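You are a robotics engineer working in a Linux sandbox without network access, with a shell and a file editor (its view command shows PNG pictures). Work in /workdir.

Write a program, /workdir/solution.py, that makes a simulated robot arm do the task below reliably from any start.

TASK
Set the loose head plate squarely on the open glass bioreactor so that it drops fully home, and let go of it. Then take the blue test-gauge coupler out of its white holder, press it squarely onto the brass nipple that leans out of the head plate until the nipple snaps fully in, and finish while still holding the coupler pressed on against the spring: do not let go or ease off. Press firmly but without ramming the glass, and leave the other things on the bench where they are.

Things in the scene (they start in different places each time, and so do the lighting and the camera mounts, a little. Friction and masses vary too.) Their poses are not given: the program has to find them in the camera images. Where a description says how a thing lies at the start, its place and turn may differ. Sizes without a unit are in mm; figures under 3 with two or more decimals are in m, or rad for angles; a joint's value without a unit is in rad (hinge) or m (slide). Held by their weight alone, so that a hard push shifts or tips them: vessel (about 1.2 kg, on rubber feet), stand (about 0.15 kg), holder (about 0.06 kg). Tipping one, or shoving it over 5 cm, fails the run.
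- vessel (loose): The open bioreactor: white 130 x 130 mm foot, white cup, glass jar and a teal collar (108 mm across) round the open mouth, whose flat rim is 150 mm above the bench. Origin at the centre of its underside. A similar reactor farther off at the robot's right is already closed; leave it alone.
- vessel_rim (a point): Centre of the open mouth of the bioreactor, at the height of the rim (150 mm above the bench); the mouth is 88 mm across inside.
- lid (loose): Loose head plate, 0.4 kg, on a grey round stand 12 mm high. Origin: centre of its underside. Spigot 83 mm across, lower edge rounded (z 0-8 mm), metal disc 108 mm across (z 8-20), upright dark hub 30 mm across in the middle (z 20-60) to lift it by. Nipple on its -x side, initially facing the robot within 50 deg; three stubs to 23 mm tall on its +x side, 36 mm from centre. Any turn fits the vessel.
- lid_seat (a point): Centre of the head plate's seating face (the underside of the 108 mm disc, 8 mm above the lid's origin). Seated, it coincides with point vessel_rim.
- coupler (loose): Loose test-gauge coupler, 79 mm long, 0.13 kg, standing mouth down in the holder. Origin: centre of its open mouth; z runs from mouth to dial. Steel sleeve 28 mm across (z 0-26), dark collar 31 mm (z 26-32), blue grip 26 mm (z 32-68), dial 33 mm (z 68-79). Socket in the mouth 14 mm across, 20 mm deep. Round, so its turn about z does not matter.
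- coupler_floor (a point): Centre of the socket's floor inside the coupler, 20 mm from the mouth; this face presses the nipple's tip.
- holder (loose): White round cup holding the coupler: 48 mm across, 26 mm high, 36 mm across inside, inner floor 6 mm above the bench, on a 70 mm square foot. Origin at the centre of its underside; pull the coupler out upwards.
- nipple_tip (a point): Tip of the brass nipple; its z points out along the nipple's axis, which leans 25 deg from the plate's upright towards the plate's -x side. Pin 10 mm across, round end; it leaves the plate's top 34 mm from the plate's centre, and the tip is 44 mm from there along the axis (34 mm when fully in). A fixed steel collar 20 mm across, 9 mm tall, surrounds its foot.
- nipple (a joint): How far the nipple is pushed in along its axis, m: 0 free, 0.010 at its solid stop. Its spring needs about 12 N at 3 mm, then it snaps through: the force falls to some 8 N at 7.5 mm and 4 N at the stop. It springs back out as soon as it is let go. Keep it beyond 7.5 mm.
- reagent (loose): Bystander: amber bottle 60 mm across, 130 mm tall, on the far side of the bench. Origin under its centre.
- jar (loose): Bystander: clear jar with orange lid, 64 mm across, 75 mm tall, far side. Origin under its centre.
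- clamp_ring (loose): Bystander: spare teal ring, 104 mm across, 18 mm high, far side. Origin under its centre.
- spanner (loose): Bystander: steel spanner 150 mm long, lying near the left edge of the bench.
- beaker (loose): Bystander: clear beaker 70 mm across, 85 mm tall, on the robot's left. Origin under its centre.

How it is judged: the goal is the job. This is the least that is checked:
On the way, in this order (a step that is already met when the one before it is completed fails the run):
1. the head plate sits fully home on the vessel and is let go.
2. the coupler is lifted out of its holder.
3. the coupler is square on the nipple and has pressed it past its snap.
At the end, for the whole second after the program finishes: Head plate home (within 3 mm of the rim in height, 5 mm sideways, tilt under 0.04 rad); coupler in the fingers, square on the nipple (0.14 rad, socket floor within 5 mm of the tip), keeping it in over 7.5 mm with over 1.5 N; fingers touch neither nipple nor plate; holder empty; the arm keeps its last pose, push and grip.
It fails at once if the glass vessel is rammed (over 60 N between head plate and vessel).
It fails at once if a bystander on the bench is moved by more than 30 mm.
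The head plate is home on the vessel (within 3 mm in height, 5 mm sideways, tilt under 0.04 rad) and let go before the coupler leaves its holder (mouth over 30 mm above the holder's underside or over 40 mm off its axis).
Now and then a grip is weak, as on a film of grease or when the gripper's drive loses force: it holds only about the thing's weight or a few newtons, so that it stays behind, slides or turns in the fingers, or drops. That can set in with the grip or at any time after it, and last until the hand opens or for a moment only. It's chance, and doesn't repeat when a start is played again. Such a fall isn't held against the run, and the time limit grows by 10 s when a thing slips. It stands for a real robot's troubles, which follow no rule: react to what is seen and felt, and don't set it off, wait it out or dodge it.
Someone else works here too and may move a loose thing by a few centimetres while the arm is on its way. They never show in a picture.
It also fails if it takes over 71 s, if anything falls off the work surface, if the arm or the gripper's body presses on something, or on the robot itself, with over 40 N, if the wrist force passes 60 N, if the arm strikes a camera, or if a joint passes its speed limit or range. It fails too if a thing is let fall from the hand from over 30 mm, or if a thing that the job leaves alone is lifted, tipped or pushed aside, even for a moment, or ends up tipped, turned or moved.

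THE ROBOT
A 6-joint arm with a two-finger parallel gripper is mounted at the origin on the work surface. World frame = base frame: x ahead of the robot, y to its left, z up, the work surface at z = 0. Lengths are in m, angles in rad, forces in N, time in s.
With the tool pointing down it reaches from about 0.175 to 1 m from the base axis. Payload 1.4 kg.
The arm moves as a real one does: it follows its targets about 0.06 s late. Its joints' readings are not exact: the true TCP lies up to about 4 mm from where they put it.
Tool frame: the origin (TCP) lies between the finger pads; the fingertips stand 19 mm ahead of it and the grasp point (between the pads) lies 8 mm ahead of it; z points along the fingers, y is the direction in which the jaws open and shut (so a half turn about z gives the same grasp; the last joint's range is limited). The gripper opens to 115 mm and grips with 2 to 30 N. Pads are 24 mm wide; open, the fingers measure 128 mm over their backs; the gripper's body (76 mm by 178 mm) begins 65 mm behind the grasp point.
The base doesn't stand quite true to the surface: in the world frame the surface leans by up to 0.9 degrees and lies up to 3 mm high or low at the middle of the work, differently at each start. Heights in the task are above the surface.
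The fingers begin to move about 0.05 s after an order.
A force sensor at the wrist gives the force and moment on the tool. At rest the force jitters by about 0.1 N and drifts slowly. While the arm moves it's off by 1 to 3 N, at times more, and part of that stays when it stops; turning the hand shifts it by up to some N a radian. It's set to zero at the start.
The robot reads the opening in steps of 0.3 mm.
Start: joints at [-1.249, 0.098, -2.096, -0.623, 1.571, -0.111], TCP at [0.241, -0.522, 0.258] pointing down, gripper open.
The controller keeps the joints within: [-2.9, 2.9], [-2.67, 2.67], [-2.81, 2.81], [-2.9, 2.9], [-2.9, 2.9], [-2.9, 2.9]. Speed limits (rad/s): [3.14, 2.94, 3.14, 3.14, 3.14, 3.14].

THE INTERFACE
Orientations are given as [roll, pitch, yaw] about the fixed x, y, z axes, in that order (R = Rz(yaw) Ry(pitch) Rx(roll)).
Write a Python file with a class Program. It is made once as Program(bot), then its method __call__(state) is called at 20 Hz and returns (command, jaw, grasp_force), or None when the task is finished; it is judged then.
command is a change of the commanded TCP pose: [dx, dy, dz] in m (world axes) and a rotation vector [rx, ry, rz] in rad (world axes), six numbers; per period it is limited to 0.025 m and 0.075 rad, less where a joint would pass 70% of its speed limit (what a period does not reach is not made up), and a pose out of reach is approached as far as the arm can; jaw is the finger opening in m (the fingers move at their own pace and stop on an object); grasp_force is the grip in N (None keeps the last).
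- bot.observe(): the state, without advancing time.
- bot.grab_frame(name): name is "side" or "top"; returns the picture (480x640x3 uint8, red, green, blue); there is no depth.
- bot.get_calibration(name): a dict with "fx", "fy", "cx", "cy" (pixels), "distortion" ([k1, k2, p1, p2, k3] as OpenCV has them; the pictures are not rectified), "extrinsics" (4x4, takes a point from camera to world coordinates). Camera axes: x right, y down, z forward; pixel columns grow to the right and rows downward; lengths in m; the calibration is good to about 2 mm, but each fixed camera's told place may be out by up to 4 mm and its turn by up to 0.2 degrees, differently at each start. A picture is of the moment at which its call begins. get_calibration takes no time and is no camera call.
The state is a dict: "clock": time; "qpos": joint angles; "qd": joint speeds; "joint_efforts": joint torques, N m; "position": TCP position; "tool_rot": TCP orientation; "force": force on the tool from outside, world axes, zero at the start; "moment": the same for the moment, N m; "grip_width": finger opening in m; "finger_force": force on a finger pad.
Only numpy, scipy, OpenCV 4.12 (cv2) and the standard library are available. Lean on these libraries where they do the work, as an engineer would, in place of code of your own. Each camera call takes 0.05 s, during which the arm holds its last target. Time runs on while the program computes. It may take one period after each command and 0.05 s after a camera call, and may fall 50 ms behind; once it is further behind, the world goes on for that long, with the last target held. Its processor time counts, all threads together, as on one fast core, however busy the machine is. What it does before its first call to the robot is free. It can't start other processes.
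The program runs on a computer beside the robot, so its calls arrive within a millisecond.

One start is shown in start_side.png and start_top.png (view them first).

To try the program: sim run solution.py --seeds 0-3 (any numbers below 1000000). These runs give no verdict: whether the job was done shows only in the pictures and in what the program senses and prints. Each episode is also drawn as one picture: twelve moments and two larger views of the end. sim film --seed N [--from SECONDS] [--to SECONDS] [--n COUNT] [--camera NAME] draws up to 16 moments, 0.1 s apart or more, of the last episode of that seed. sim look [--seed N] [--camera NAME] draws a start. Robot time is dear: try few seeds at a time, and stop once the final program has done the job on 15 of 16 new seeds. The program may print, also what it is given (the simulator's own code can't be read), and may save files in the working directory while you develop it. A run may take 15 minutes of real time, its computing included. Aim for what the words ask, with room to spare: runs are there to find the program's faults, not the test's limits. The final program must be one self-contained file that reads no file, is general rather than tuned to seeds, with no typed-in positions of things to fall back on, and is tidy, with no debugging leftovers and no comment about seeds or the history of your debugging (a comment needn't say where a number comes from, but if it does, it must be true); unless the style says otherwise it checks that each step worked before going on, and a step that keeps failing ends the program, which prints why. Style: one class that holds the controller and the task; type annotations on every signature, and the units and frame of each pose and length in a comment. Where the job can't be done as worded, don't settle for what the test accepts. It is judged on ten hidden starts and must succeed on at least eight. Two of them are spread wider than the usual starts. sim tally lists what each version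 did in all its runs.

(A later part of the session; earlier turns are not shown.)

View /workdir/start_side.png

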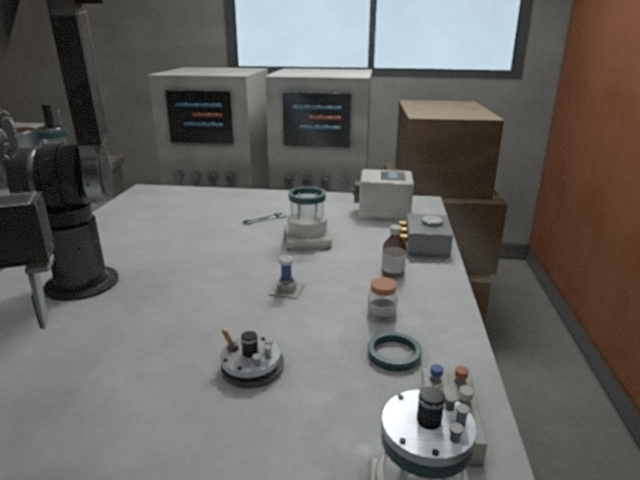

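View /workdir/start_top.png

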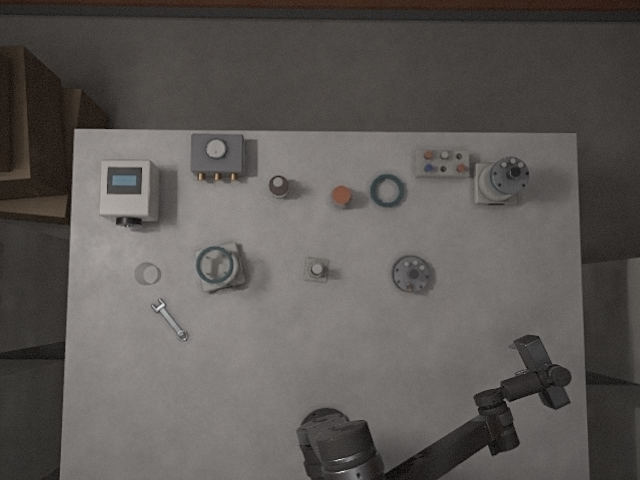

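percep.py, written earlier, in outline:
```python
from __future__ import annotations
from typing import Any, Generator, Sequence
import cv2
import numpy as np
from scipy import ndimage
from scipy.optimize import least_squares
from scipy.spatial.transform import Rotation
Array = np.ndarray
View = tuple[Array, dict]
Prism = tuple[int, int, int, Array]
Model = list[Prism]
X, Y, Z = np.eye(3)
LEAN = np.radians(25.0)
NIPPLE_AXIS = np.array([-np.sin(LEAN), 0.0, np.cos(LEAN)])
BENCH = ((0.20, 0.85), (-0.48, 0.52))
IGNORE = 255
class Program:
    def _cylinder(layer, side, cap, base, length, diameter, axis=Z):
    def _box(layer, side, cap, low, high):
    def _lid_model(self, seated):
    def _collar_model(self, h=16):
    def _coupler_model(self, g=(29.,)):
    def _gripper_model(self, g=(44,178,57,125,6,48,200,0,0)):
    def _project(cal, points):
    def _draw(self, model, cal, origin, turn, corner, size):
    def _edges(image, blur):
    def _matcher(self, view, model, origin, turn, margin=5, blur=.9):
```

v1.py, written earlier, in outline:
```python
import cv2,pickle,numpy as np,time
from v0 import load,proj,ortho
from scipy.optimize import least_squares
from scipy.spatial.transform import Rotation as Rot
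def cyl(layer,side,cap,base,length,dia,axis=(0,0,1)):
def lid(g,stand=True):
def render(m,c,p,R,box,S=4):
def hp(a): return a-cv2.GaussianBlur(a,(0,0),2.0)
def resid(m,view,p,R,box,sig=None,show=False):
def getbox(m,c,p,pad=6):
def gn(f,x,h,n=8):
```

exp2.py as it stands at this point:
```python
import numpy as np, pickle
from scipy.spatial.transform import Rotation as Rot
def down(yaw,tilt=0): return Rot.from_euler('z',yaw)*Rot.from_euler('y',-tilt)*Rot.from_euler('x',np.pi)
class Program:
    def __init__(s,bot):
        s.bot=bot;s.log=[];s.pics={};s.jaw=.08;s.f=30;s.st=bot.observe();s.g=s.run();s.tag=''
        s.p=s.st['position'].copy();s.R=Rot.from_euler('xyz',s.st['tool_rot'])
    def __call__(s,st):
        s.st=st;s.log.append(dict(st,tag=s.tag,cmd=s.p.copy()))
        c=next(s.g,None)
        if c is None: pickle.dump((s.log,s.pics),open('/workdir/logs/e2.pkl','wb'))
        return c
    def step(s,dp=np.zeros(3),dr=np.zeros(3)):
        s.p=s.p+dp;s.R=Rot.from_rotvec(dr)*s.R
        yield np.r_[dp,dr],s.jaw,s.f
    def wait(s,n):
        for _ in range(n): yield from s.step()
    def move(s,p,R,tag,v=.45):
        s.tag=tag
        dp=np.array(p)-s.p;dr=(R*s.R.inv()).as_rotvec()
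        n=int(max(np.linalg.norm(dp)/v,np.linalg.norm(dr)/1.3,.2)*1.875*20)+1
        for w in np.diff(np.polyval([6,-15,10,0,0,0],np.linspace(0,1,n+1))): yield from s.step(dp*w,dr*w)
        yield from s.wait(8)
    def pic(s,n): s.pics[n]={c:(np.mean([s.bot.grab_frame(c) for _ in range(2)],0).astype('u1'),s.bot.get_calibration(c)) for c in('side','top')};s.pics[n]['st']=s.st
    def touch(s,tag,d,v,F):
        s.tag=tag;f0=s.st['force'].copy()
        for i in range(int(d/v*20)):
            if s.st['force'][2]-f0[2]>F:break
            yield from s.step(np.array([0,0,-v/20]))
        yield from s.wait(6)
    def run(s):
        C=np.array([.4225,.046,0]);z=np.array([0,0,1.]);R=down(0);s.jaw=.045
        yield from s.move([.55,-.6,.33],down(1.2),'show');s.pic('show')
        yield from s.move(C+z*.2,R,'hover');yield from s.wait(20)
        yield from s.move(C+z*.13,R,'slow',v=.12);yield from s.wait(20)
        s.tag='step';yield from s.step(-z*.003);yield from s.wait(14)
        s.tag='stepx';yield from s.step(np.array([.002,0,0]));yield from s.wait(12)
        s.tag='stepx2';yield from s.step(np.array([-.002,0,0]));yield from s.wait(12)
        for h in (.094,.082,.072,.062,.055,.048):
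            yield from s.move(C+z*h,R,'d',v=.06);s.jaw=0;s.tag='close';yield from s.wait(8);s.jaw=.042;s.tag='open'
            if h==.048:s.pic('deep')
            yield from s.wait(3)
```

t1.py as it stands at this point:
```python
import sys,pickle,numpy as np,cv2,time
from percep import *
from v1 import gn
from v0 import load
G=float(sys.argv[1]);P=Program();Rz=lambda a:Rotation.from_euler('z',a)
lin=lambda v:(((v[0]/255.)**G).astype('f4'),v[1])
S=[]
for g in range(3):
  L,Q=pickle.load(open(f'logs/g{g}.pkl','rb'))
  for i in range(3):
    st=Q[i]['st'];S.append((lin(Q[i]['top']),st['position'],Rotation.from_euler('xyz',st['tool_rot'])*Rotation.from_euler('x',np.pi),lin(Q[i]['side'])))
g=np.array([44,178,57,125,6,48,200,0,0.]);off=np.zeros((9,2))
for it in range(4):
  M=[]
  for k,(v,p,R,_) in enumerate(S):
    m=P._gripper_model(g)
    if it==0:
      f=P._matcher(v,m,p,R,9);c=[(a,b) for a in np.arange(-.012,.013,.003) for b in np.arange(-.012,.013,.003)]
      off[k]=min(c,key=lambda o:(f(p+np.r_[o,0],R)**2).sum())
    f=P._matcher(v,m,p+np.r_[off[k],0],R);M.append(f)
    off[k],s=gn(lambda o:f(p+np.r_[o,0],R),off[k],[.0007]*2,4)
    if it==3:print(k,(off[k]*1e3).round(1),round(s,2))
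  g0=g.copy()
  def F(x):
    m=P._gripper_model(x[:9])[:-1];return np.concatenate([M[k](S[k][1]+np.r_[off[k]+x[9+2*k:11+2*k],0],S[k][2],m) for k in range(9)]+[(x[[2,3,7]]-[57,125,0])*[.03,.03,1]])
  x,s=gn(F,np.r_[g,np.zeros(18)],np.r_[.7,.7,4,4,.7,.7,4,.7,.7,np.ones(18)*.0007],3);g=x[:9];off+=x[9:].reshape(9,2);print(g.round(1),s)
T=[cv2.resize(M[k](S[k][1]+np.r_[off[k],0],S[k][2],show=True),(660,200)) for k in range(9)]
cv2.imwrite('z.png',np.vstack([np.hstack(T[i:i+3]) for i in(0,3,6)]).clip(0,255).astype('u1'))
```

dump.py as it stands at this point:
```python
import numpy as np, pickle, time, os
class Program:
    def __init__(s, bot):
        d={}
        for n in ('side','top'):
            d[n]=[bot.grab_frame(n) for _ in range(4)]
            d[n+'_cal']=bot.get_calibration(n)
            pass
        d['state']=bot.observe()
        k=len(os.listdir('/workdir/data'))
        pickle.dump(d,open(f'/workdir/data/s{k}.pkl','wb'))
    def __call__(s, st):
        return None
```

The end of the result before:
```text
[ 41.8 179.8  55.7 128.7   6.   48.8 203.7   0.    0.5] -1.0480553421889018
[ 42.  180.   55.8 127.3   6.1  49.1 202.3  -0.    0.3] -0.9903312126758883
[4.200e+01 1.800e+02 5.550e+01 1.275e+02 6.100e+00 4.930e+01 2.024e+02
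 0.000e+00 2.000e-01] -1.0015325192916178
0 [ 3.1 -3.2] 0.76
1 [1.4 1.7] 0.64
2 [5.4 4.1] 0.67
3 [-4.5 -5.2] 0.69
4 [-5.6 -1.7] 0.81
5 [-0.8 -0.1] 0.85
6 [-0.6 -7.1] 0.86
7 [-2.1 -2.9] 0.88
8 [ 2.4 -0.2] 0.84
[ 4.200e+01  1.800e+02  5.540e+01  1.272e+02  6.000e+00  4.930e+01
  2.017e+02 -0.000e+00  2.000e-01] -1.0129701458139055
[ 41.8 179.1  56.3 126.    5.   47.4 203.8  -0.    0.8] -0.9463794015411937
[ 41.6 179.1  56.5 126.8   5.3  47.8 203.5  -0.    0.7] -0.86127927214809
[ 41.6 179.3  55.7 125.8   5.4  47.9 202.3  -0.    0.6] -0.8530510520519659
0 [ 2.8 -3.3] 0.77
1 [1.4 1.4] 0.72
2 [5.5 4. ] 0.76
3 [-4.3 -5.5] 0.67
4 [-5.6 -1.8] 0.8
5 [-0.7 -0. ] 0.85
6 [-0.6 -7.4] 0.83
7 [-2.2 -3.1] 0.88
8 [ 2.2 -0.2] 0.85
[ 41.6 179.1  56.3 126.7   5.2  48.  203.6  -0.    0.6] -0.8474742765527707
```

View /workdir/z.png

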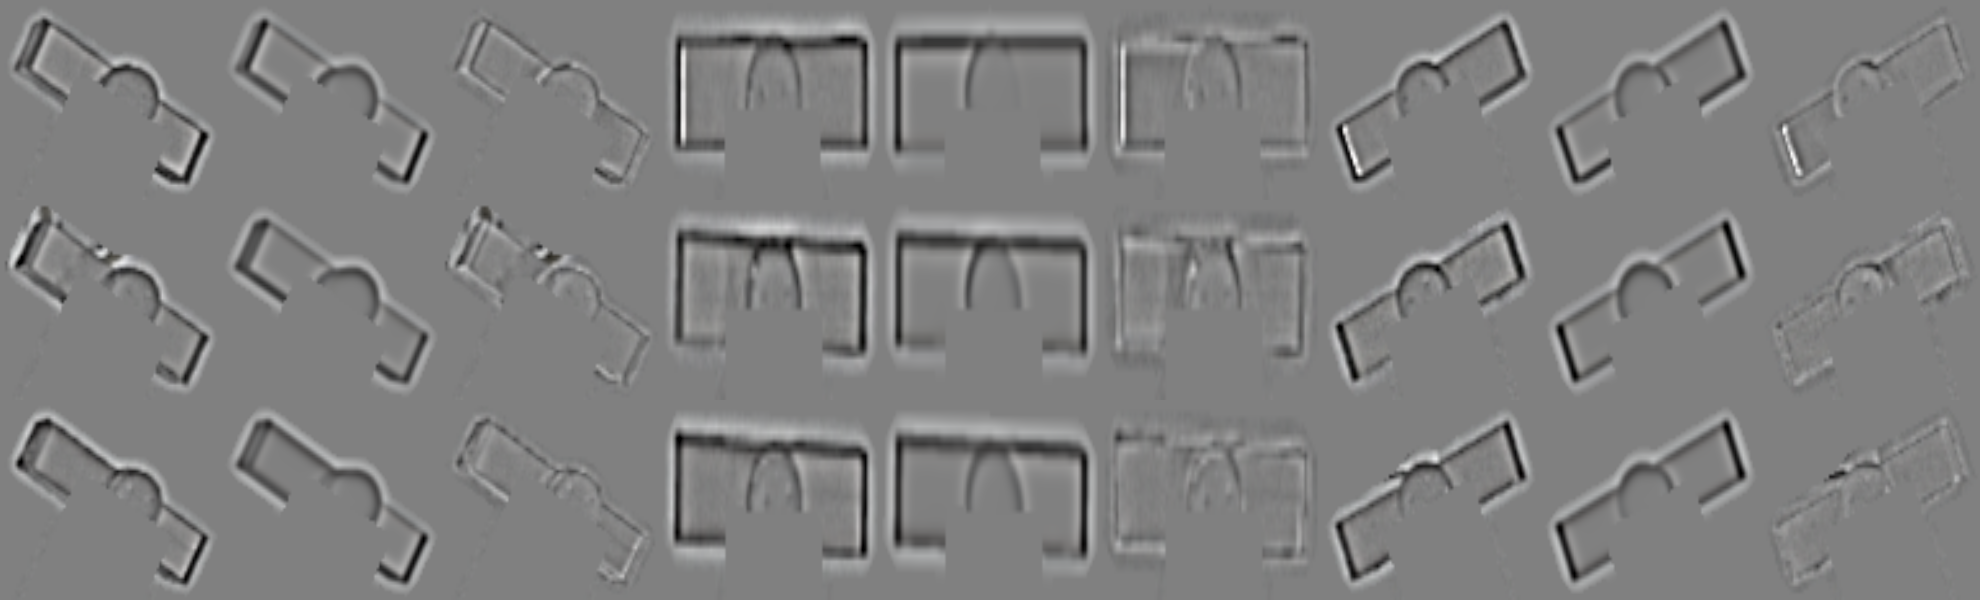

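```bash
cd /workdir; cat > t2.py <<'E'
import pickle,numpy as np,cv2
from percep import *
from v1 import gn
P=Program();L,Q=pickle.load(open('logs/e2.pkl','rb'));st=Q['show']['st'];im,c=Q['show']['side']
R=Rotation.from_euler('xyz',st['tool_rot'])*Rotation.from_euler('x',np.pi);p=st['position']
o=cv2.resize(im[...,::-1],None,fx=4,fy=4,interpolation=2);o=(255*(o/255)**.6).astype('u1')
def line(a,b,col,t=''):
    u=((P._project(c,R.apply(np.array([a,b])/1e3)+p)+.5)*4-.5).round().astype(int);cv2.line(o,tuple(u[0]),tuple(u[1]),col,1);cv2.putText(o,t,tuple(u[1]),0,.4,col)
for z in range(50,150,10):
    for y in(-89,89): line((-21,y,z),(-21,y*.9,z),(0,255,0),str(z))
for y in(-89,89): line((-21,y,50),(-21,y,150),(0,255,0))
for y in (-29,-22.5,22.5,29):
    line((-12,y,-19),(12,y,-19),(0,0,255));line((-12,y,-19),(-12,y,57),(0,0,255))
for z in (16,21,26,31): line((-12,22.5,z),(12,22.5,z),(255,255,0),str(z))
cv2.imwrite('z.png',o[:1300,300:1300])
E
python3 t2.py
```

View /workdir/z.png

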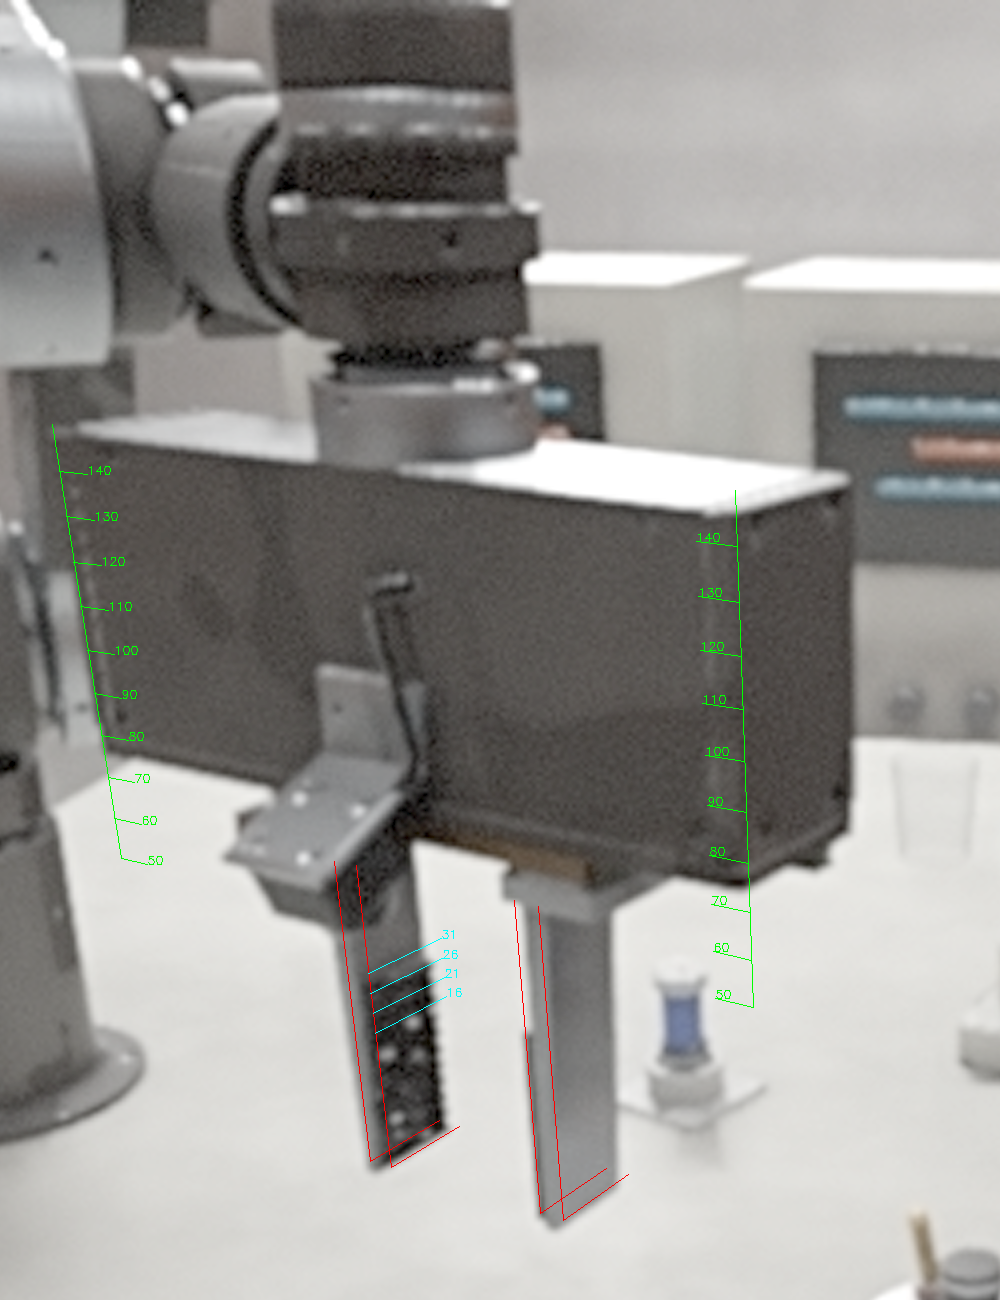

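```bash
cd /workdir; sed -i 's/\[44,178,57,125,6,48,200,0,0.\]/[42,178,77,148,6,48,225,0,0.]/; s/\[57,125,0\])\*\[.03,.03,1\]/[77,148,0])*[.1,.1,1]/' t1.py; export OMP_NUM_THREADS=1; for g in 2.2 1.5; do python3 t1.py $g | tail -11; done
```

```text
[ 41.5 177.4  76.9 148.3   5.9  48.4 222.1  -0.    0.3] -0.9870097484753964
0 [2.7 0.9] 0.75
1 [2.5 2.4] 0.64
2 [4.9 1.8] 0.67
3 [-4.6 -1. ] 0.7
4 [-4.4 -0.7] 0.8
5 [-1.2 -2. ] 0.85
6 [-0.5 -2.5] 0.87
7 [-0.6 -1.6] 0.88
8 [ 2.2 -1.9] 0.84
[ 41.5 177.2  76.9 148.3   5.6  48.2 222.1  -0.    0.4] -0.9830857616910045
[ 41.3 177.1  76.9 148.    5.6  47.7 222.5  -0.    0.5] -0.8585867321517988
0 [2.7 0.9] 0.76
1 [2.5 2.3] 0.7
2 [5.  1.8] 0.73
3 [-4.5 -1. ] 0.69
4 [-4.3 -0.9] 0.81
5 [-1. -2.] 0.85
6 [-0.4 -2.6] 0.86
7 [-0.7 -1.7] 0.89
8 [ 2.3 -1.8] 0.85
[ 41.2 177.   76.9 148.1   5.5  47.2 223.1  -0.    0.8] -0.857823063481475
```

```bash
cd /workdir; cat > solution.py <<'E'
"""Seat the head plate on the bioreactor, then press the gauge coupler onto its nipple.

Things are found by matching drawn models to the pictures. The top camera gives
their places, measured against the gripper in the same picture so that camera and
arm errors cancel. The side camera gives rough heights, and touch gives exact ones.

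Units: m, rad, N, s, except that models are written in mm.
Frames: "world" is the base frame as the joints report it. "Hand" has its origin at
the TCP, z from the fingers up to the wrist and y along the jaws. A thing's own frame
is the one the task names; the vessel's is put at the centre of its rim.
"""
from __future__ import annotations

from typing import Any, Callable, Generator, Sequence

import cv2
import numpy as np
from scipy import ndimage
from scipy.optimize import least_squares
from scipy.spatial.transform import Rotation

Array = np.ndarray
View = tuple[Array, dict]                # picture, calibration
Prism = tuple[int, int, int, Array]      # drawing layer, side label, cap label, both outlines (m, own frame)
Model = list[Prism]
Fit = tuple[Array, Rotation, float]      # origin (m, world), turn (world), share of the edges explained
Command = tuple[Array, float, float]     # pose change (m, rad, world), jaw opening (m), grip (N)
Steps = Generator[Command, None, Any]

X, Y, Z = np.eye(3)
PERIOD = 0.05                            # s
UNSEEN = 255                             # label of a region that a match leaves out
SEARCH_AREA = ((0.20, 0.85), (-0.48, 0.52))  # m, world x and y

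# Sizes of the things, m, each in its own frame.
RIM_HEIGHT = 0.150                       # above the bench
STAND_HEIGHT = 0.012                     # above the bench
HOLDER_RIM, HOLDER_FLOOR = 0.026, 0.006  # above the bench
DISC_RADIUS = 0.054
SEAT, PLATE_TOP, HUB_TOP = 0.008, 0.020, 0.060
LEAN = np.radians(25.0)
NIPPLE_AXIS = np.array([-np.sin(LEAN), 0.0, np.cos(LEAN)])
NIPPLE_FOOT = np.array([-0.034, 0.0, PLATE_TOP])
NIPPLE_TIP = NIPPLE_FOOT + 0.044 * NIPPLE_AXIS
STROKE = 0.010
COUPLER_LENGTH, SOCKET_DEPTH = 0.079, 0.020

# The hand.
FINGERTIP = 0.019                        # m ahead of the TCP
BODY_HALF_LENGTH = 0.089                 # m, along hand y
GRIP = 30.0                              # N
HELD_WIDTH = (0.027, 0.034)              # m, opening on the hub or the coupler
TRAVEL_HEIGHT = 0.255                    # m, world z of the TCP
BUMP = 14.0                              # N that stop a free move


class Program:
    """The controller and the task, which runs as a generator of commands."""

    def __init__(self, bot: Any) -> None:
        cv2.setNumThreads(1)
        self.bot = bot
        self.models = self._build_models()
        self.cameras = {name: bot.get_calibration(name) for name in ("top", "side")}
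        self.state = bot.observe()
        self.target, self.target_turn = self._hand()  # commanded hand pose (m, world)
        self.jaw = 0.070                              # m
        self.offset: Array | None = None              # top camera's view minus world (m)
        self.vessel = np.zeros(3)                     # centre of the rim (m, world)
        self.lid = np.zeros(3)                        # origin of the head plate (m, world)
        self.lid_turn = Rotation.identity()           # world
        self.coupler = np.zeros(3)                    # its mouth in the holder (m, world)
        self.steps = self._task()

    def __call__(self, state: dict) -> Command | None:
        self.state = state
        try:
            return next(self.steps, None)
        except RuntimeError as reason:
            self._say(f"giving up: {reason}")
            return None

    def _say(self, text: str) -> None:
        print(f"{self.state['clock']:5.1f} s  {text}")

    # ------------------------------------------------------------------ task

    def _task(self) -> Steps:
        top = self._picture("top")
        self.vessel = self._require(self._find_vessel(top), "the vessel")[0]
        self.lid, self.lid_turn, _ = self._require(self._find_lid(top), "the head plate")
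        self.coupler = self._require(self._find_coupler(top), "the coupler")[0]

        for _ in range(5):
            if (yield from self._pick_lid()) and (yield from self._seat_lid()):
                break
        else:
            raise RuntimeError("the head plate would not go home")
        self._say("head plate is home")

        for _ in range(5):
            if not (yield from self._pick_coupler()):
                continue
            if (yield from self._press_coupler()):
                self._say("coupler is pressed on and held")
                return
            yield from self._return_coupler()
        raise RuntimeError("the coupler would not go onto the nipple")

    @staticmethod
    def _require(fit: Fit | None, name: str) -> Fit:
        if fit is None:
            raise RuntimeError(f"cannot see {name}")
        return fit

    def _failed(self, why: str) -> bool:
        self._say(why)
        return False

    def _pick_lid(self) -> Steps:
        """Lift the head plate by its hub from wherever it lies; True if it is held."""
        self.jaw = 0.070
        (self.lid, self.lid_turn, _), seen = yield from self._inspect(
            self._find_lid, self.lid, 0.105, "lid", "the head plate")
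        self.lid[2] = seen[0][2]
        turn = self._yaw(self.lid_turn.as_euler("ZYX")[0])
        grasp = self.lid + (PLATE_TOP + 0.012 + FINGERTIP) * Z
        yield from self._move(grasp + 0.050 * Z, turn)
        if self._has_moved("lid", seen):
            return self._failed("the head plate has been moved")
        if not (yield from self._move(grasp, turn, 0.10)):
            return self._failed("the fingers landed on something beside the hub")
        yield from self._set_jaw(0.0)
        if not self._holding():
            return self._failed("the fingers missed the hub")
        self.lid_drop = self.state["position"][2] - self.lid[2]
        yield from self._rise()
        return self._holding() or self._failed("the head plate slipped out")

    def _seat_lid(self) -> Steps:
        """Lower the held plate into the mouth, nipple towards the robot; True if it is home."""
        for _ in range(3):
            (self.vessel, _, _), seen = yield from self._inspect(
                self._find_vessel, self.vessel, 0.130, "vessel", "the vessel")
            self.vessel[2] = seen[0][2]
            home = self.vessel + (self.lid_drop - SEAT) * Z
            turn = self._facing(self.vessel)
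            if self._holding():
                yield from self._move(home + 0.038 * Z, turn)
            if not self._holding():
                self.lid = self.target * (X + Y)
                return self._failed("the head plate fell")
            if not self._has_moved("vessel", seen):
                break
            self._say("the vessel has been moved")
        else:
            raise RuntimeError("the vessel keeps moving")

        yield from self._wait(2)
        yield from self._push(-Z, self._force(), 6.0, 0.060, 0.022)
        self._say(f"DBG seat {(self._hand()[0]-home)*1e3}")
        yield from self._set_jaw(0.044)
        touch = yield from self._touch(0.035)
        self.lid, self.lid_turn = self.vessel - SEAT * Z, turn
        rim = self.vessel[2]
        self.jaw = 0.060
        (self.lid, self.lid_turn, _), seen = yield from self._inspect(
            self._find_lid, self.lid, 0.105, "seated lid", "the head plate")
        gap = seen[0][2] + SEAT - rim
        self._say(f"DBG gap {gap*1e3} touch {None if touch is None else (touch-home)*1e3} lid-vessel {(self.lid-self.vessel)*1e3} lid-tcp {None if touch is None else (self.lid-touch)*1e3} yaw {np.degrees((self.lid_turn*turn.inv()).as_rotvec()[2])}")
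        if touch is None or abs(gap) > 0.003:
            return self._failed("the head plate is not home")
        self.lid[2] = touch[2] - FINGERTIP - PLATE_TOP
        self.vessel = self.lid + SEAT * Z
        return True

    def _pick_coupler(self) -> Steps:
        """Lift the coupler by its collar, with the dial behind the pads; True if it is held."""
        self.jaw = 0.060
        (self.coupler, _, _), seen = yield from self._inspect(
            self._find_coupler, self.coupler, 0.075, "coupler", "the coupler")
        turn = self._clear_of_vessel(self.coupler)
        grasp = self.coupler + (HOLDER_RIM - HOLDER_FLOOR + FINGERTIP) * Z
        yield from self._move(grasp + 0.090 * Z, turn)
        if self._has_moved("coupler", seen):
            return self._failed("the coupler has been moved")
        if not (yield from self._move(grasp + 0.012 * Z, turn, 0.10)):
            return self._failed("the fingers landed on the coupler")
        yield from self._set_jaw(0.039)
        touch = yield from self._touch(0.024)
        if touch is None:
            yield from self._set_jaw(0.060)
            return self._failed("the fingers did not find the holder")
        self._say(f"DBG holder {(touch-grasp)*1e3}")
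        self.coupler[2] += touch[2] - grasp[2]
        yield from self._set_jaw(0.0)
        if not self._holding():
            yield from self._set_jaw(0.060)
            return self._failed("the fingers missed the coupler")
        self.mouth = self.state["position"][2] - self.coupler[2]
        self._say(f"DBG mouth {self.mouth} width {self.state['grip_width']}")
        yield from self._rise()
        return self._holding() or self._failed("the coupler slipped out")

    def _press_coupler(self) -> Steps:
        """Press the held coupler on until the nipple is at its stop; True if it stays there."""
        for attempt in range(4):
            for _ in range(3):
                axis, turn, entry = self._entry()
                yield from self._move(entry + 0.030 * axis, turn)
                yield from self._settle()
                if not self._holding():
                    return self._failed("the coupler fell")
                top, before = self._picture("top"), self.lid
                self._picture("side")
                found, self.lid_turn, _ = self._require(self._find_lid(top), "the head plate")
                self.lid = np.append(found[:2], before[2])
                o=self.offset;self._register(top);self._say(f"DBG relook {(self.lid-before)*1e3} tilted offset change {(self.offset-o)*1e3}");self.offset=o
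                if np.linalg.norm(self.lid - before) < 0.008:
                    break
                self._say("the vessel has been moved")
            axis, turn, entry = self._entry()
            yield from self._move(entry + 0.006 * axis, turn, 0.08)
            yield from self._wait(3)
            free = self._force()
            yield from self._push(-axis, free, 5.0, 0.040, 0.015)
            self._say(f"DBG entered {turn.inv().apply(self._hand()[0]-entry)*1e3}")
            if (entry - self._hand()[0]) @ axis > 0.6 * SOCKET_DEPTH:
                stopped = yield from self._push(-axis, free, 17.0, 0.025, 0.010)
                self._say(f"DBG pressed {turn.inv().apply(self._hand()[0]-entry)*1e3}")
                if stopped and (yield from self._push(-axis, free, 12.0, 0.004, 0.010)):
                    return True
                yield from self._move(entry + 0.030 * axis, turn, 0.08)
                return self._failed("the coupler slid in the fingers")
            self._say("the coupler missed the nipple")
        return False

    def _return_coupler(self) -> Steps:
        """Stand the coupler back in its holder so that it can be gripped afresh."""
        if not self._holding():
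            return
        yield from self._rise()
        turn = self._clear_of_vessel(self.coupler)
        place = self.coupler + self.mouth * Z
        yield from self._move(np.append(place[:2], TRAVEL_HEIGHT), turn)
        yield from self._move(place + 0.030 * Z, turn)
        yield from self._wait(2)
        yield from self._push(-Z, self._force(), 3.0, 0.035, 0.025)
        yield from self._set_jaw(0.060)

    def _entry(self) -> tuple[Array, Rotation, Array]:
        """Nipple axis, hand turn and TCP (m) that put the coupler's mouth at the tip; world frame."""
        axis = self.lid_turn.apply(NIPPLE_AXIS)
        turn = self.lid_turn * Rotation.from_rotvec(-LEAN * Y)
        return axis, turn, self.lid + self.lid_turn.apply(NIPPLE_TIP) + self.mouth * axis

    def _clear_of_vessel(self, place: Array) -> Rotation:
        """The least turn of a hand at place (m, world) that keeps its body off the vessel."""
        def clearance(turn: Rotation) -> float:
            x, y, _ = np.abs(turn.inv().apply(self.vessel - place))
            return min(np.hypot(x, max(y - BODY_HALF_LENGTH, 0.0)), 0.110)
        return max((self._facing(place) * self._yaw(a) for a in (0.0, 0.5, -0.5, 1.0, -1.0, 1.5)), key=clearance)

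    # ---------------------------------------------------------------- motion

    @staticmethod
    def _yaw(angle: float) -> Rotation:
        return Rotation.from_rotvec(angle * Z)

    def _facing(self, place: Array) -> Rotation:
        """Upright turn whose x points from the base to place (m, world)."""
        return self._yaw(np.arctan2(place[1], place[0]))

    def _hand(self) -> tuple[Array, Rotation]:
        """Measured pose of the hand (m, world)."""
        tool = Rotation.from_euler("xyz", self.state["tool_rot"])
        return np.array(self.state["position"]), tool * Rotation.from_rotvec(np.pi * X)

    def _force(self) -> Array:
        """Force on the tool (N, world)."""
        return np.array(self.state["force"])

    def _holding(self) -> bool:
        return HELD_WIDTH[0] < self.state["grip_width"] < HELD_WIDTH[1]

    def _step(self, shift: Array, spin: Array = 0.0 * Z) -> Steps:
        """Change the commanded pose by shift (m) and spin (rad), world frame, for one period."""
        self.target = self.target + shift
        self.target_turn = Rotation.from_rotvec(spin) * self.target_turn
        yield np.concatenate([shift, spin]), self.jaw, GRIP

    def _wait(self, periods: int) -> Steps:
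        for _ in range(periods):
            yield from self._step(np.zeros(3))

    def _settle(self) -> Steps:
        """Let the free arm come to rest, and take its pose as the commanded one."""
        yield from self._wait(6)
        self.target, self.target_turn = self._hand()

    def _set_jaw(self, opening: float) -> Steps:
        """Move the fingers to opening (m) or onto a thing, and wait until they stop."""
        self.jaw = opening
        yield from self._wait(2)
        for _ in range(25):
            before = self.state["grip_width"]
            yield from self._wait(1)
            if abs(self.state["grip_width"] - before) < 0.0008:
                return

    def _move(self, place: Array, turn: Rotation, speed: float = 0.55) -> Steps:
        """Minimum-jerk move to a hand pose (m, world) at up to speed (m/s); False if it bumps."""
        shift, spin = place - self.target, (turn * self.target_turn.inv()).as_rotvec()
        length, angle = np.linalg.norm(shift), np.linalg.norm(spin)
        duration = max(1.875 * length / speed, 1.875 * angle / 1.3,
                       np.sqrt(5.8 * length / 0.9), np.sqrt(5.8 * angle / 4.0), PERIOD)
        phase = np.linspace(0.0, 1.0, int(np.ceil(duration / PERIOD)) + 1)
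        free = self._force()
        for share in np.diff(np.polyval([6, -15, 10, 0, 0, 0], phase)):
            yield from self._step(share * shift, share * spin)
            if np.linalg.norm(self._force() - free) > BUMP and (self._force() - free) @ shift < 0:
                yield from self._step(self.state["position"] - self.target - 0.002 * shift / length)
                return False
        return True

    def _rise(self) -> Steps:
        """Go straight up to the height at which the hand and its load clear everything."""
        if self.target[2] < TRAVEL_HEIGHT - 0.005:
            yield from self._move(np.append(self.target[:2], TRAVEL_HEIGHT), self.target_turn, 0.35)

    def _touch(self, reach: float) -> Steps:
        """Go down by up to reach (m) until the fingertips touch; the TCP there (m, world) or None."""
        free = self._force()
        for _ in range(int(reach / 0.0007)):
            yield from self._step(-0.0007 * Z)
            if (self._force() - free)[2] > 3.0:
                touch = self._hand()[0]
                for _ in range(12):
                    yield from self._step(0.0003 * Z)
                    if (self._force() - free)[2] < 1.5:
                        break
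                return touch
        return None

    def _push(self, direction: Array, free: Array, force: float, reach: float, speed: float) -> Steps:
        """Advance along direction (world), giving way sideways, until force (N) holds the hand still.

        free is the sensor's reading without contact (N, world). Returns False if the hand
        goes further than reach (m), or has not come to rest in good time at speed (m/s).
        """
        start, steady, depths = self._hand()[0], 0, []
        for _ in range(int((reach / speed + 3.0) / PERIOD)):
            felt = self._force() - free
            load = -felt @ direction
            sideways = felt + load * direction
            size = np.linalg.norm(sideways)
            give = sideways / (size + 1e-9) * np.clip(5e-5 * (size - 1.0), 0.0, 4e-4)
            gain = speed * PERIOD / force if load < 1.5 else 3e-5
            advance = np.clip(gain * (force - load), -0.001, speed * PERIOD)
            yield from self._step(advance * direction + give)
            depths.append((self._hand()[0] - start) @ direction)
            steady = steady + 1 if abs(load - force) < 2.0 else 0
            if steady >= 6 and abs(depths[-1] - depths[-6]) < 0.0003:
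                return True
            if depths[-1] > reach:
                break
        return False

    # --------------------------------------------------------------- looking

    def _picture(self, name: str) -> View:
        frames = [self.bot.grab_frame(name) for _ in range(2)]
        return np.mean(frames, axis=0, dtype=np.float32), self.cameras[name]

    def _inspect(self, find: Callable[[View], Fit | None], place: Array, gap: float, model: str, name: str) -> Steps:
        """Hold the hand gap (m) short of place (m, world), as seen from above, and look.

        Returns the thing's fit in the world frame, and its fit in the side picture.
        """
        yield from self._rise()
        camera = self.cameras["top"]["extrinsics"][:3, 3]
        for extra in (0.0, 0.06, 0.12):
            turn = self._facing(place)
            sight = place + (camera - place) * (TRAVEL_HEIGHT + 0.08 - place[2]) / (camera[2] - place[2])
            stand = sight - min(gap + extra, np.hypot(*sight[:2]) - 0.22) * turn.apply(X)
            yield from self._move(np.append(stand[:2], TRAVEL_HEIGHT), self._facing(stand))
            yield from self._settle()
            top, side = self._picture("top"), self._picture("side")
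            self._register(top)
            fit = find(top)
            if fit is None:
                continue
            if (fit[0] - place) @ turn.apply(X) > -0.015 - extra:
                break
        origin, turn, _ = self._require(fit, name)
        return fit, self._fit(side, self.models[model], origin, turn, self._side_axes(origin), 0.014)

    def _register(self, top: View) -> None:
        """Measure how far the top camera sees the gripper from where the joints put it."""
        place, turn = self._hand()
        known = self.offset is not None
        seen, _, score = self._fit(top, self.models["gripper"], place + (self.offset if known else 0.0),
                                   turn, (X, Y), 0.006 if known else 0.018)
        self._say(f"DBG register {(seen-place)*1e3} {score:.2f}")
        if score > 0.45:
            self.offset = seen - place

    def _side_axes(self, place: Array) -> tuple[Array, Array]:
        """The level and the upright direction (world) across the side camera's view of place (m, world)."""
        across = np.cross(place - self.cameras["side"]["extrinsics"][:3, 3], Z)
        return across / np.linalg.norm(across), Z

    def _has_moved(self, model: str, seen: Fit) -> bool:
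        """Whether the side camera now shows a thing clearly away from its earlier fit."""
        origin, turn, score = seen
        now, _, score_now = self._fit(self._picture("side"), self.models[model], origin, turn,
                                      self._side_axes(origin), 0.050)
        self._say(f"DBG moved? {model} {(now-origin)*1e3} {score:.2f} {score_now:.2f}")
        return score > 0.4 and score_now > 0.6 * score and np.linalg.norm(now - origin) > 0.004

    def _find_vessel(self, top: View) -> Fit | None:
        """The teal ring that both cameras see at the height of the rim."""
        def ring(view: View) -> Array:
            plan = self._plan(view, RIM_HEIGHT - 0.004)
            teal = (plan[..., 1:].mean(-1) - plan[..., 0]) / (plan.mean(-1) + 20.0)
            return self._correlate(np.clip(teal, 0.0, 0.3), (0.034, 0.044, 0.054, 0.064), (0, 0, 1, 0))
        response = ring(top) + ndimage.maximum_filter(ring(self._picture("side")), 9)
        place = self._peaks(response, RIM_HEIGHT, 1)[0]
        return self._best([self._fit(top, self.models["vessel"], place, Rotation.identity(), (X, Y), 0.006)], 0.4)

    def _find_lid(self, top: View) -> Fit | None:
        """The head plate, on the vessel or near the bench, found by its dark hub."""
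        camera = top[1]["extrinsics"][:3, 3]
        height = STAND_HEIGHT + HUB_TOP
        response = self._correlate(self._plan(top, height).mean(-1), (0.015, 0.028), (0, 1))
        fits = []
        for hub in self._peaks(response, height, 4):
            raised = camera + (hub - camera) * (camera[2] - self.vessel[2] + SEAT - HUB_TOP) / (camera[2] - height)
            seated = np.linalg.norm((raised - self.vessel)[:2]) < 0.075
            origin = (raised if seated else hub) - HUB_TOP * Z
            model = self.models["seated lid" if seated else "lid"]
            compare = self._comparer(top, model, origin, Rotation.identity())
            turns = [self._yaw(a) for a in np.linspace(-np.pi, np.pi, 40, endpoint=False)]
            turn = min(turns, key=lambda turn: np.linalg.norm(compare(origin, turn)))
            fits.append(self._fit(top, model, origin, turn, (X, Y), 0.004, Z))
            if fits[-1][2] > 0.6:
                break
        return self._best(fits, 0.42)

    def _find_coupler(self, top: View) -> Fit | None:
        """The coupler standing in its holder, found by its bright dial in a dark outline."""
        height = HOLDER_FLOOR + COUPLER_LENGTH
        response = self._correlate(self._plan(top, height).mean(-1), (0.014, 0.019, 0.024), (1, 0, 0.6))
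        fits = [self._fit(top, self.models["coupler"], dial - COUPLER_LENGTH * Z, Rotation.identity(), (X, Y), 0.004)
                for dial in self._peaks(response, height, 5)]
        self.dbg=fits
        return self._best(fits, 0.4)

    def _best(self, fits: Sequence[Fit], least: float) -> Fit | None:
        """The best of some fits in the top picture, in the world frame; None if it scores under least."""
        origin, turn, score = max(fits, key=lambda fit: fit[2])
        self._say(f"DBG best {origin*1e3} {[round(f[2],2) for f in fits]}")
        if score < least:
            return None
        return origin - (0.0 if self.offset is None else self.offset), turn, score

    # ------------------------------------------------------- coarse detection

    @staticmethod
    def _grid(height: float) -> Array:
        """Points 2.5 mm apart over the search area at height (m, world)."""
        x, y = np.meshgrid(*(np.arange(*span, 0.0025) for span in SEARCH_AREA), indexing="ij")
        return np.stack([x, y, np.full_like(x, height)], axis=-1)

    def _plan(self, view: View, height: float) -> Array:
        """The picture resampled onto the grid at height (m, world)."""
        pixels = self._project(view[1], self._grid(height)).astype(np.float32)
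        return cv2.remap(view[0], pixels, None, cv2.INTER_LINEAR, borderMode=cv2.BORDER_REPLICATE)

    @staticmethod
    def _correlate(plan: Array, radii: Sequence[float], levels: Sequence[float]) -> Array:
        """Correlation of a plan with concentric bands of the given outer radii (m) and levels."""
        half = int(radii[-1] / 0.0025)
        radius = 0.0025 * np.hypot(*np.mgrid[-half:half + 1, -half:half + 1])
        bands = np.take(np.float32(levels), np.searchsorted(radii, radius), mode="clip")
        padded = np.pad(plan, half, mode="edge").astype(np.float32)
        padded += np.indices(padded.shape).sum(0) % 2 * 0.3 * padded.std()  # keeps blank areas from scoring
        return cv2.matchTemplate(padded, cv2.GaussianBlur(bands, (0, 0), 0.8), cv2.TM_CCOEFF_NORMED)

    def _peaks(self, response: Array, height: float, count: int) -> Array:
        """The grid points (m, world) at height (m) of the strongest separate responses."""
        peak = response == ndimage.maximum_filter(response, 13)
        return self._grid(height)[peak][np.argsort(-response[peak])[:count]]

    # --------------------------------------------------------- model matching

    @staticmethod
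    def _cylinder(layer: int, side: int, cap: int, base: Sequence[float], length: float,
                  diameter: float, axis: Array = Z) -> Prism:
        """Sizes in mm, own frame; axis lies in the x-z plane. A negative side label makes a bore."""
        angle = np.linspace(0.0, 2.0 * np.pi, 32, endpoint=False)[:, None]
        ring = np.add(base, (diameter / 2 - 0.3) * (np.cos(angle) * Y + np.sin(angle) * np.cross(Y, axis)))
        return layer, side, cap, np.stack([ring, ring + length * axis]) / 1000.0

    @staticmethod
    def _box(layer: int, side: int, cap: int, low: Sequence[float], high: Sequence[float]) -> Prism:
        """Opposite corners in mm, own frame."""
        corners = [(low[0], low[1]), (high[0], low[1]), (high[0], high[1]), (low[0], high[1])]
        ends = [[(x, y, z) for x, y in corners for _ in range(8)] for z in (low[2], high[2])]
        return layer, side, cap, np.array(ends) / 1000.0

    def _build_models(self) -> dict[str, Model]:
        """The shapes to match (mm, own frames). Faces that share a label share a colour."""
        cylinder, box = self._cylinder, self._box
        foot = 1000.0 * NIPPLE_FOOT
        plate = [cylinder(1, 3, 4, (0, 0, 8), 12, 108),
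                 cylinder(3, 5, 5, (0, 0, 20), 32, 30), cylinder(3, 6, 6, (0, 0, 52), 3.5, 30),
                 cylinder(3, 5, 7, (0, 0, 55.5), 4.5, 30),
                 cylinder(2, 8, 8, foot, 9, 20, NIPPLE_AXIS),
                 cylinder(3, 9, 9, foot + 9 * NIPPLE_AXIS, 33, 10, NIPPLE_AXIS)]
        plate += [cylinder(2, 10, 10, (47 * np.cos(a), 47 * np.sin(a), 20), 3, 7.5)  # bolts
                  for a in (-2.3, -1.5, 1.5, 2.3)]
        plate += [cylinder(3, 11, 12, (36 * np.cos(a), 36 * np.sin(a), 20), height, 14)  # stubs
                  for a, height in ((-0.75, 17), (0.0, 23), (0.75, 17))]
        coupler = [cylinder(2, 1, 1, (0, 0, 20), 6, 28), cylinder(3, 2, 2, (0, 0, 26), 6, 31),
                   cylinder(4, 3, 3, (0, 0, 32), 36, 26), cylinder(5, 4, 5, (0, 0, 68), 11, 33),
                   cylinder(6, 6, 6, (0, 0, 78), 1, 29)]
        return {
            "lid": plate + [cylinder(0, 1, 2, (0, 0, -12), 12, 116)],
            "seated lid": plate + [cylinder(0, 1, 1, (0, 0, -8), 16, 108)],
            "vessel": [cylinder(0, 1, 2, (0, 0, -16), 16, 108), cylinder(1, -3, 4, (0, 0, -16), 16, 88)],
            "coupler": coupler + [cylinder(0, 7, 8, (0, 0, -2), 22, 48), cylinder(1, 9, 9, (0, 0, 19), 1, 36)],
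            "gripper": [box(0, 1, 2, (-20.6, -88.5, 77), (20.6, 88.5, 148)),
                        box(1, 3, 3, (-19.6, -83, 147.9), (19.6, 0, 148)),
                        box(1, 4, 4, (-19.6, 0, 147.9), (19.6, 83, 148)),
                        cylinder(2, 5, 6, (0, 0, 148), 75, 47.5),
                        box(3, UNSEEN, UNSEEN, (-120, -42, 148), (-5, 42, 223))],
        }

    @staticmethod
    def _project(camera: dict, points: Array) -> Array:
        """Pixels of points (m, world), in an array of any shape."""
        pose = np.asarray(camera["extrinsics"])
        local = (points - pose[:3, 3]) @ pose[:3, :3]
        ray = local[..., :2] / local[..., 2:]
        ray = ray * (1.0 + camera["distortion"][0] * (ray ** 2).sum(-1, keepdims=True))
        return ray * [camera["fx"], camera["fy"]] + [camera["cx"], camera["cy"]]

    def _draw(self, model: Model, camera: dict, origin: Array, turn: Rotation, corner: Array, size: Array) -> Array:
        """Labels of a model at a pose (m, world) in a window (pixels), four samples to a pixel's side."""
        points = np.array([prism[3] for prism in model]) @ turn.as_matrix().T + origin
        pixels = np.round(((self._project(camera, points) - corner + 0.5) * 4 - 0.5) * 16).astype(np.int32)
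        distance = np.linalg.norm(points[:, 0, :, :2].mean(1) - camera["extrinsics"][:2, 3], axis=1).round(4)
        labels = np.zeros(4 * size[::-1], np.uint8)
        for i in sorted(range(len(model)), key=lambda i: (model[i][0], -distance[i])):
            _, side, cap, _ = model[i]
            if side < 0:
                cv2.fillConvexPoly(labels, pixels[i, 1], -side, shift=4)
                area, through = cv2.intersectConvexConvex(*pixels[i].astype(np.float32))
                if area > 0:
                    cv2.fillConvexPoly(labels, through.astype(np.int32), cap, shift=4)
            else:
                cv2.fillConvexPoly(labels, cv2.convexHull(pixels[i].reshape(-1, 2)), side, shift=4)
                cv2.fillConvexPoly(labels, pixels[i, 1], cap, shift=4)
        return labels

    @staticmethod
    def _edges(image: Array, blur: float) -> Array:
        """Band-pass an image that is first blurred by blur (pixels)."""
        return cv2.GaussianBlur(image, (0, 0), blur) - cv2.GaussianBlur(image, (0, 0), np.hypot(blur, 2.0))

    def _window(self, camera: dict, model: Model, origin: Array, turn: Rotation) -> tuple[Array, Array, Array]:
        """Corner, size (pixels) and mask of the window round a model at a pose (m, world)."""
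        points = np.concatenate([prism[3] for prism in model if prism[1] != UNSEEN]).reshape(-1, 3)
        pixels = self._project(camera, turn.apply(points) + origin)
        corner = np.floor(pixels.min(0) - 5).astype(int)
        size = np.ceil(pixels.max(0) + 5).astype(int) - corner
        labels = self._draw(model, camera, origin, turn, corner, size)[2::4, 2::4]
        return corner, size, ndimage.binary_dilation(labels > 0, iterations=3) & (labels != UNSEEN)

    def _patch(self, image: Array, corner: Array, size: Array) -> Array:
        """The edges in a window (pixels) of a picture."""
        return self._edges(cv2.getRectSubPix(image, tuple(size), tuple(corner + (size - 1) / 2)), 0.5)

    def _faces(self, model: Model, camera: dict, origin: Array, turn: Rotation, corner: Array, size: Array) -> Array:
        """The edges that each label of a model at a pose (m, world) would make in a window (pixels)."""
        solid = [prism for prism in model if prism[1] != UNSEEN]
        count = 1 + max(max(abs(prism[1]), prism[2]) for prism in solid)
        labels = self._draw(solid, camera, origin, turn, corner, size)
        cell = count * np.arange(size.prod()).reshape(size[1], 1, size[0], 1)
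        cover = np.bincount((cell + labels.reshape(size[1], 4, size[0], 4)).ravel(), minlength=count * size.prod())
        return self._edges(cover.reshape(size[1], size[0], count).astype(np.float32), 0.9)[..., 1:]

    def _comparer(self, view: View, model: Model, origin: Array, turn: Rotation) -> Callable[[Array, Rotation], Array]:
        """A function of a pose near this one (m, world): the edges that the best colouring leaves unexplained."""
        corner, size, mask = self._window(view[1], model, origin, turn)
        seen = self._patch(view[0], corner, size)[mask]
        seen /= np.linalg.norm(seen) + 1e-9

        def compare(origin: Array, turn: Rotation) -> Array:
            faces = self._faces(model, view[1], origin, turn, corner, size)[mask]
            colours = np.linalg.solve(faces.T @ faces + np.eye(faces.shape[1]), faces.T @ seen)
            return (seen - faces @ colours).ravel()
        return compare

    def _slide(self, view: View, model: Model, origin: Array, turn: Rotation, axes: Array, reach: float) -> Array:
        """The best origin (m, world), to a pixel, within about reach (m) along two axes (world)."""
        image, camera = view
        corner, size, mask = self._window(camera, model, origin, turn)
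        pixels_per_m = (self._project(camera, origin + 0.001 * axes) - self._project(camera, origin)).T / 0.001
        span = int(np.ceil(reach * np.abs(pixels_per_m).max()))
        seen = self._patch(image, corner - span, size + 2 * span)
        faces = self._faces(model, camera, origin, turn, corner, size) * mask[..., None]
        basis, weight, _ = np.linalg.svd(faces.reshape(-1, faces.shape[-1]), full_matrices=False)
        explained = sum(cv2.matchTemplate(channel, face.reshape(mask.shape), cv2.TM_CCORR) ** 2
                        for face in basis.T[weight > 2.0] for channel in cv2.split(seen))
        total = cv2.matchTemplate((seen ** 2).sum(-1), mask.astype(np.float32), cv2.TM_CCORR)
        best = cv2.minMaxLoc(explained / (total + 1.0))[3]
        return origin + np.linalg.solve(pixels_per_m, np.subtract(best, span)) @ axes

    def _fit(self, view: View, model: Model, origin: Array, turn: Rotation, axes: Sequence[Array],
             reach: float, pivot: Array | None = None) -> Fit:
        """Fit a model's pose (m, world): within reach (m) along two axes, and about pivot if given (world)."""
        axes = np.array(axes)
        origin = self._slide(view, model, origin, turn, axes, reach)
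        compare = self._comparer(view, model, origin, turn)

        def pose(steps: Array) -> tuple[Array, Rotation]:
            spin = np.zeros(3) if pivot is None else 0.02 * steps[2] * pivot
            return origin + 0.0007 * steps[:2] @ axes, Rotation.from_rotvec(spin) * turn

        def residual(steps: Array) -> Array:
            return compare(*pose(steps))

        def slope(steps: Array) -> Array:
            return np.array([residual(steps + unit) - residual(steps - unit) for unit in np.eye(len(steps))]).T / 2

        result = least_squares(residual, np.zeros(2 if pivot is None else 3), slope, method="lm", max_nfev=6, ftol=1e-3)
        return *pose(result.x), 1.0 - 2.0 * result.cost
E
cat > off.py <<'E'
import pickle,numpy as np,time,cv2
from solution import *
np.set_printoptions(precision=1,suppress=True,linewidth=200)
class Bot:
    def __init__(s,k): s.d=pickle.load(open(f'data/s{k}.pkl','rb'));s.i=0
    def get_calibration(s,n): return s.d[n+'_cal']
    def observe(s): return s.d['state']
    def grab_frame(s,n): s.i+=1;return s.d[n][s.i%4]
H=pickle.load(open('hand.pkl','rb'))
for k in range(12):
    P=Program(Bot(k));P._say=lambda t:print('    ',t[9:]);top=P._picture('top');side=P._picture('side');print(k)
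    for nm,f,m in(('ves',P._find_vessel,'vessel'),('lid',P._find_lid,'lid'),('cou',P._find_coupler,'coupler')):
        t=time.time();r=f(top);t1=time.time()
        if nm=='ves':P.vessel=r[0]
        s=P._fit(side,P.models[m],r[0],r[1],P._side_axes(r[0]),.014)
        print('        ',nm,'err',(r[0]-H[nm][k])[:2]*1e3,'side',(s[0]-r[0])*1e3,round(s[2],2),f'{t1-t:.2f} {time.time()-t1:.2f}')
E
OMP_NUM_THREADS=1 python3 off.py
```

```text
0
     [658.9 152.6 150. ] [np.float64(0.68)]
         ves err [-1.3 -0.4] side [-3.7 -0.2  2.3] 0.79 0.83 0.10
     [ 627.2 -232.3   12. ] [np.float64(0.27), np.float64(0.72)]
         lid err [3.4 0.5] side [-3.2 -0.3 -1.9] 0.68 0.75 0.32
     [787.7 114.4   6. ] [np.float64(0.67), np.float64(0.64), np.float64(0.42), np.float64(0.26), np.float64(0.23)]
         cou err [363.8  68.5] side [ -4.    0.3 -18. ] 0.29 0.49 0.15
1
     [ 465.8 -160.7  150. ] [np.float64(0.64)]
         ves err [0.2 2.2] side [ 1.2  0.4 -8. ] 0.63 1.00 0.11
     [591.  233.6  12. ] [np.float64(0.68)]
         lid err [-1.2  4.3] side [ 4.8  0.5 -8.2] 0.76 0.37 0.20
     [742.4  94.6   6. ] [np.float64(0.69), np.float64(0.68), np.float64(0.38), np.float64(0.27), np.float64(0.28)]
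         cou err [295.2  53.7] side [ 0.8 -0.  11.1] 0.3 0.44 0.12
2
     [632.2 190.7 150. ] [np.float64(0.77)]
         ves err [-1.7 -0.3] side [-4.  -0.2  0.4] 0.84 0.98 0.08
     [ 631.3 -253.8   12. ] [np.float64(0.3), np.float64(0.82)]
         lid err [ 1.  -0.7] side [-3.8 -0.4 -4. ] 0.6 0.76 0.31
     [511.1   7.1   6. ] [np.float64(0.67), np.float64(0.69), np.float64(0.24), np.float64(0.27), np.float64(0.32)]
         cou err [2.4 1.1] side [-4.2 -0.8 -2.3] 0.67 0.41 0.15
3
     [616.3 113.5 150. ] [np.float64(0.7)]
         ves err [-0.5  0.3] side [ 2.9  0.2 -5.2] 0.72 0.43 0.06
     [ 608.2 -269.6   12. ] [np.float64(0.79)]
         lid err [-0.2 -1. ] side [ 1.3  0.1 -3.8] 0.58 0.31 0.31
     [429.8  -0.7   6. ] [np.float64(0.67), np.float64(0.68), np.float64(0.2), np.float64(0.19), np.float64(0.29)]
         cou err [ 1.6 -0.2] side [ 2.8  0.7 -6.6] 0.66 0.35 0.10
4
     [ 524.  -282.3  150. ] [np.float64(0.68)]
         ves err [ 0.9 -0.7] side [2.3 0.6 1.6] 0.7 0.14 0.12
     [604.9 206.6  12. ] [np.float64(0.8)]
         lid err [2.1 3.6] side [0.  0.  2.9] 0.78 0.37 0.20
     [744.  182.6   6. ] [np.float64(0.73), np.float64(0.43), np.float64(0.35), np.float64(0.35), np.float64(0.35)]
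         cou err [319.6  97.9] side [ -7.3   0.1 -11.4] 0.38 0.37 0.11
5
     [ 408.  -146.7  150. ] [np.float64(0.69)]
         ves err [1.1 3.5] side [-1.1 -0.4 -4.6] 0.79 0.52 0.12
     [533.3 231.2  12. ] [np.float64(0.67)]
         lid err [-2.   0.2] side [-0.6 -0.1  2.4] 0.72 0.37 0.23
     [732.6 143.8   6. ] [np.float64(0.69), np.float64(0.67), np.float64(0.35), np.float64(0.33), np.float64(0.27)]
         cou err [276.1  94.2] side [ -7.3   0.3 -11.5] 0.44 0.35 0.10
6
     [511.7 286.  150. ] [np.float64(0.7)]
         ves err [0.3 0. ] side [2.5 0.4 3.4] 0.76 0.69 0.09
     [ 699.  -138.6   12. ] [np.float64(0.86)]
         lid err [ 1.8 -1.9] side [1.6 0.  4.1] 0.62 0.41 0.26
     [787.2 124.6   6. ] [np.float64(0.71), np.float64(0.73), np.float64(0.34), np.float64(0.35), np.float64(0.44)]
         cou err [244.6 164. ] side [ 0.5 -0.  -5.5] 0.22 0.47 0.12
7
     [590.4 277.2 150. ] [np.float64(0.72)]
         ves err [0.5 0.4] side [-2.3 -0.2  3.5] 0.68 0.76 0.07
     [ 585.6 -146.9   12. ] [np.float64(0.77)]
         lid err [1.7 0.1] side [-2.9 -0.3  0.4] 0.7 0.32 0.26
     [418.1 -50.    6. ] [np.float64(0.64), np.float64(0.7), np.float64(0.25), np.float64(0.23), np.float64(0.28)]
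         cou err [0.9 1. ] side [-2.4 -0.7  0.8] 0.69 0.35 0.15
8
     [557.  302.9 150. ] [np.float64(0.75)]
         ves err [-0.3  1.3] side [-1.8 -0.2 -5. ] 0.74 0.67 0.07
     [ 604.6 -192.4   12. ] [np.float64(0.72)]
         lid err [-2.8 -2. ] side [-0.  -0.  -3.2] 0.66 0.32 0.25
     [751.7 127.    6. ] [np.float64(0.7), np.float64(0.64), np.float64(0.21), np.float64(0.34), np.float64(0.18)]
         cou err [325.  211.7] side [-5.8  0.1 16.7] 0.33 0.36 0.10
9
     [636.4 242.3 150. ] [np.float64(0.7)]
         ves err [-2.2  0.3] side [-8.3 -0.6 -2.2] 0.79 0.75 0.06
     [ 656.1 -239.8   12. ] [np.float64(0.23), np.float64(0.7)]
         lid err [-1.4  1.3] side [-7.  -0.7 -0.6] 0.69 0.59 0.25
     [508.  -31.7   6. ] [np.float64(0.76), np.float64(0.78), np.float64(0.34), np.float64(0.3), np.float64(0.28)]
         cou err [ 1.3 -0.1] side [-8.1 -1.9  0. ] 0.77 0.37 0.10
10
     [ 479.2 -339.4  150. ] [np.float64(0.68)]
         ves err [-0.1  1.5] side [0.8 0.3 2.1] 0.61 0.16 0.10
     [532.2 204.9  12. ] [np.float64(0.24), np.float64(0.75)]
         lid err [0.6 4.2] side [-1.2 -0.2  7.6] 0.81 0.52 0.21
     [712.8 140.9   6. ] [np.float64(0.75), np.float64(0.6), np.float64(0.35), np.float64(0.23), np.float64(0.33)]
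         cou err [231.8 145. ] side [-17.5  -0.3 -21.3] 0.38 0.35 0.14
11
     [ 413.1 -278.   150. ] [np.float64(0.69)]
         ves err [ 0.7 -1.7] side [ 4.2  1.8 -2.5] 0.76 0.16 0.10
     [626.5 286.9  12. ] [np.float64(0.82)]
         lid err [3.2 3.1] side [6.1 0.4 0.2] 0.78 0.35 0.19
     [731. 149.   6.] [np.float64(0.73), np.float64(0.6), np.float64(0.45), np.float64(0.36), np.float64(0.19)]
         cou err [276.9 125.6] side [  0.3  -0.  -12.4] 0.35 0.50 0.15
```

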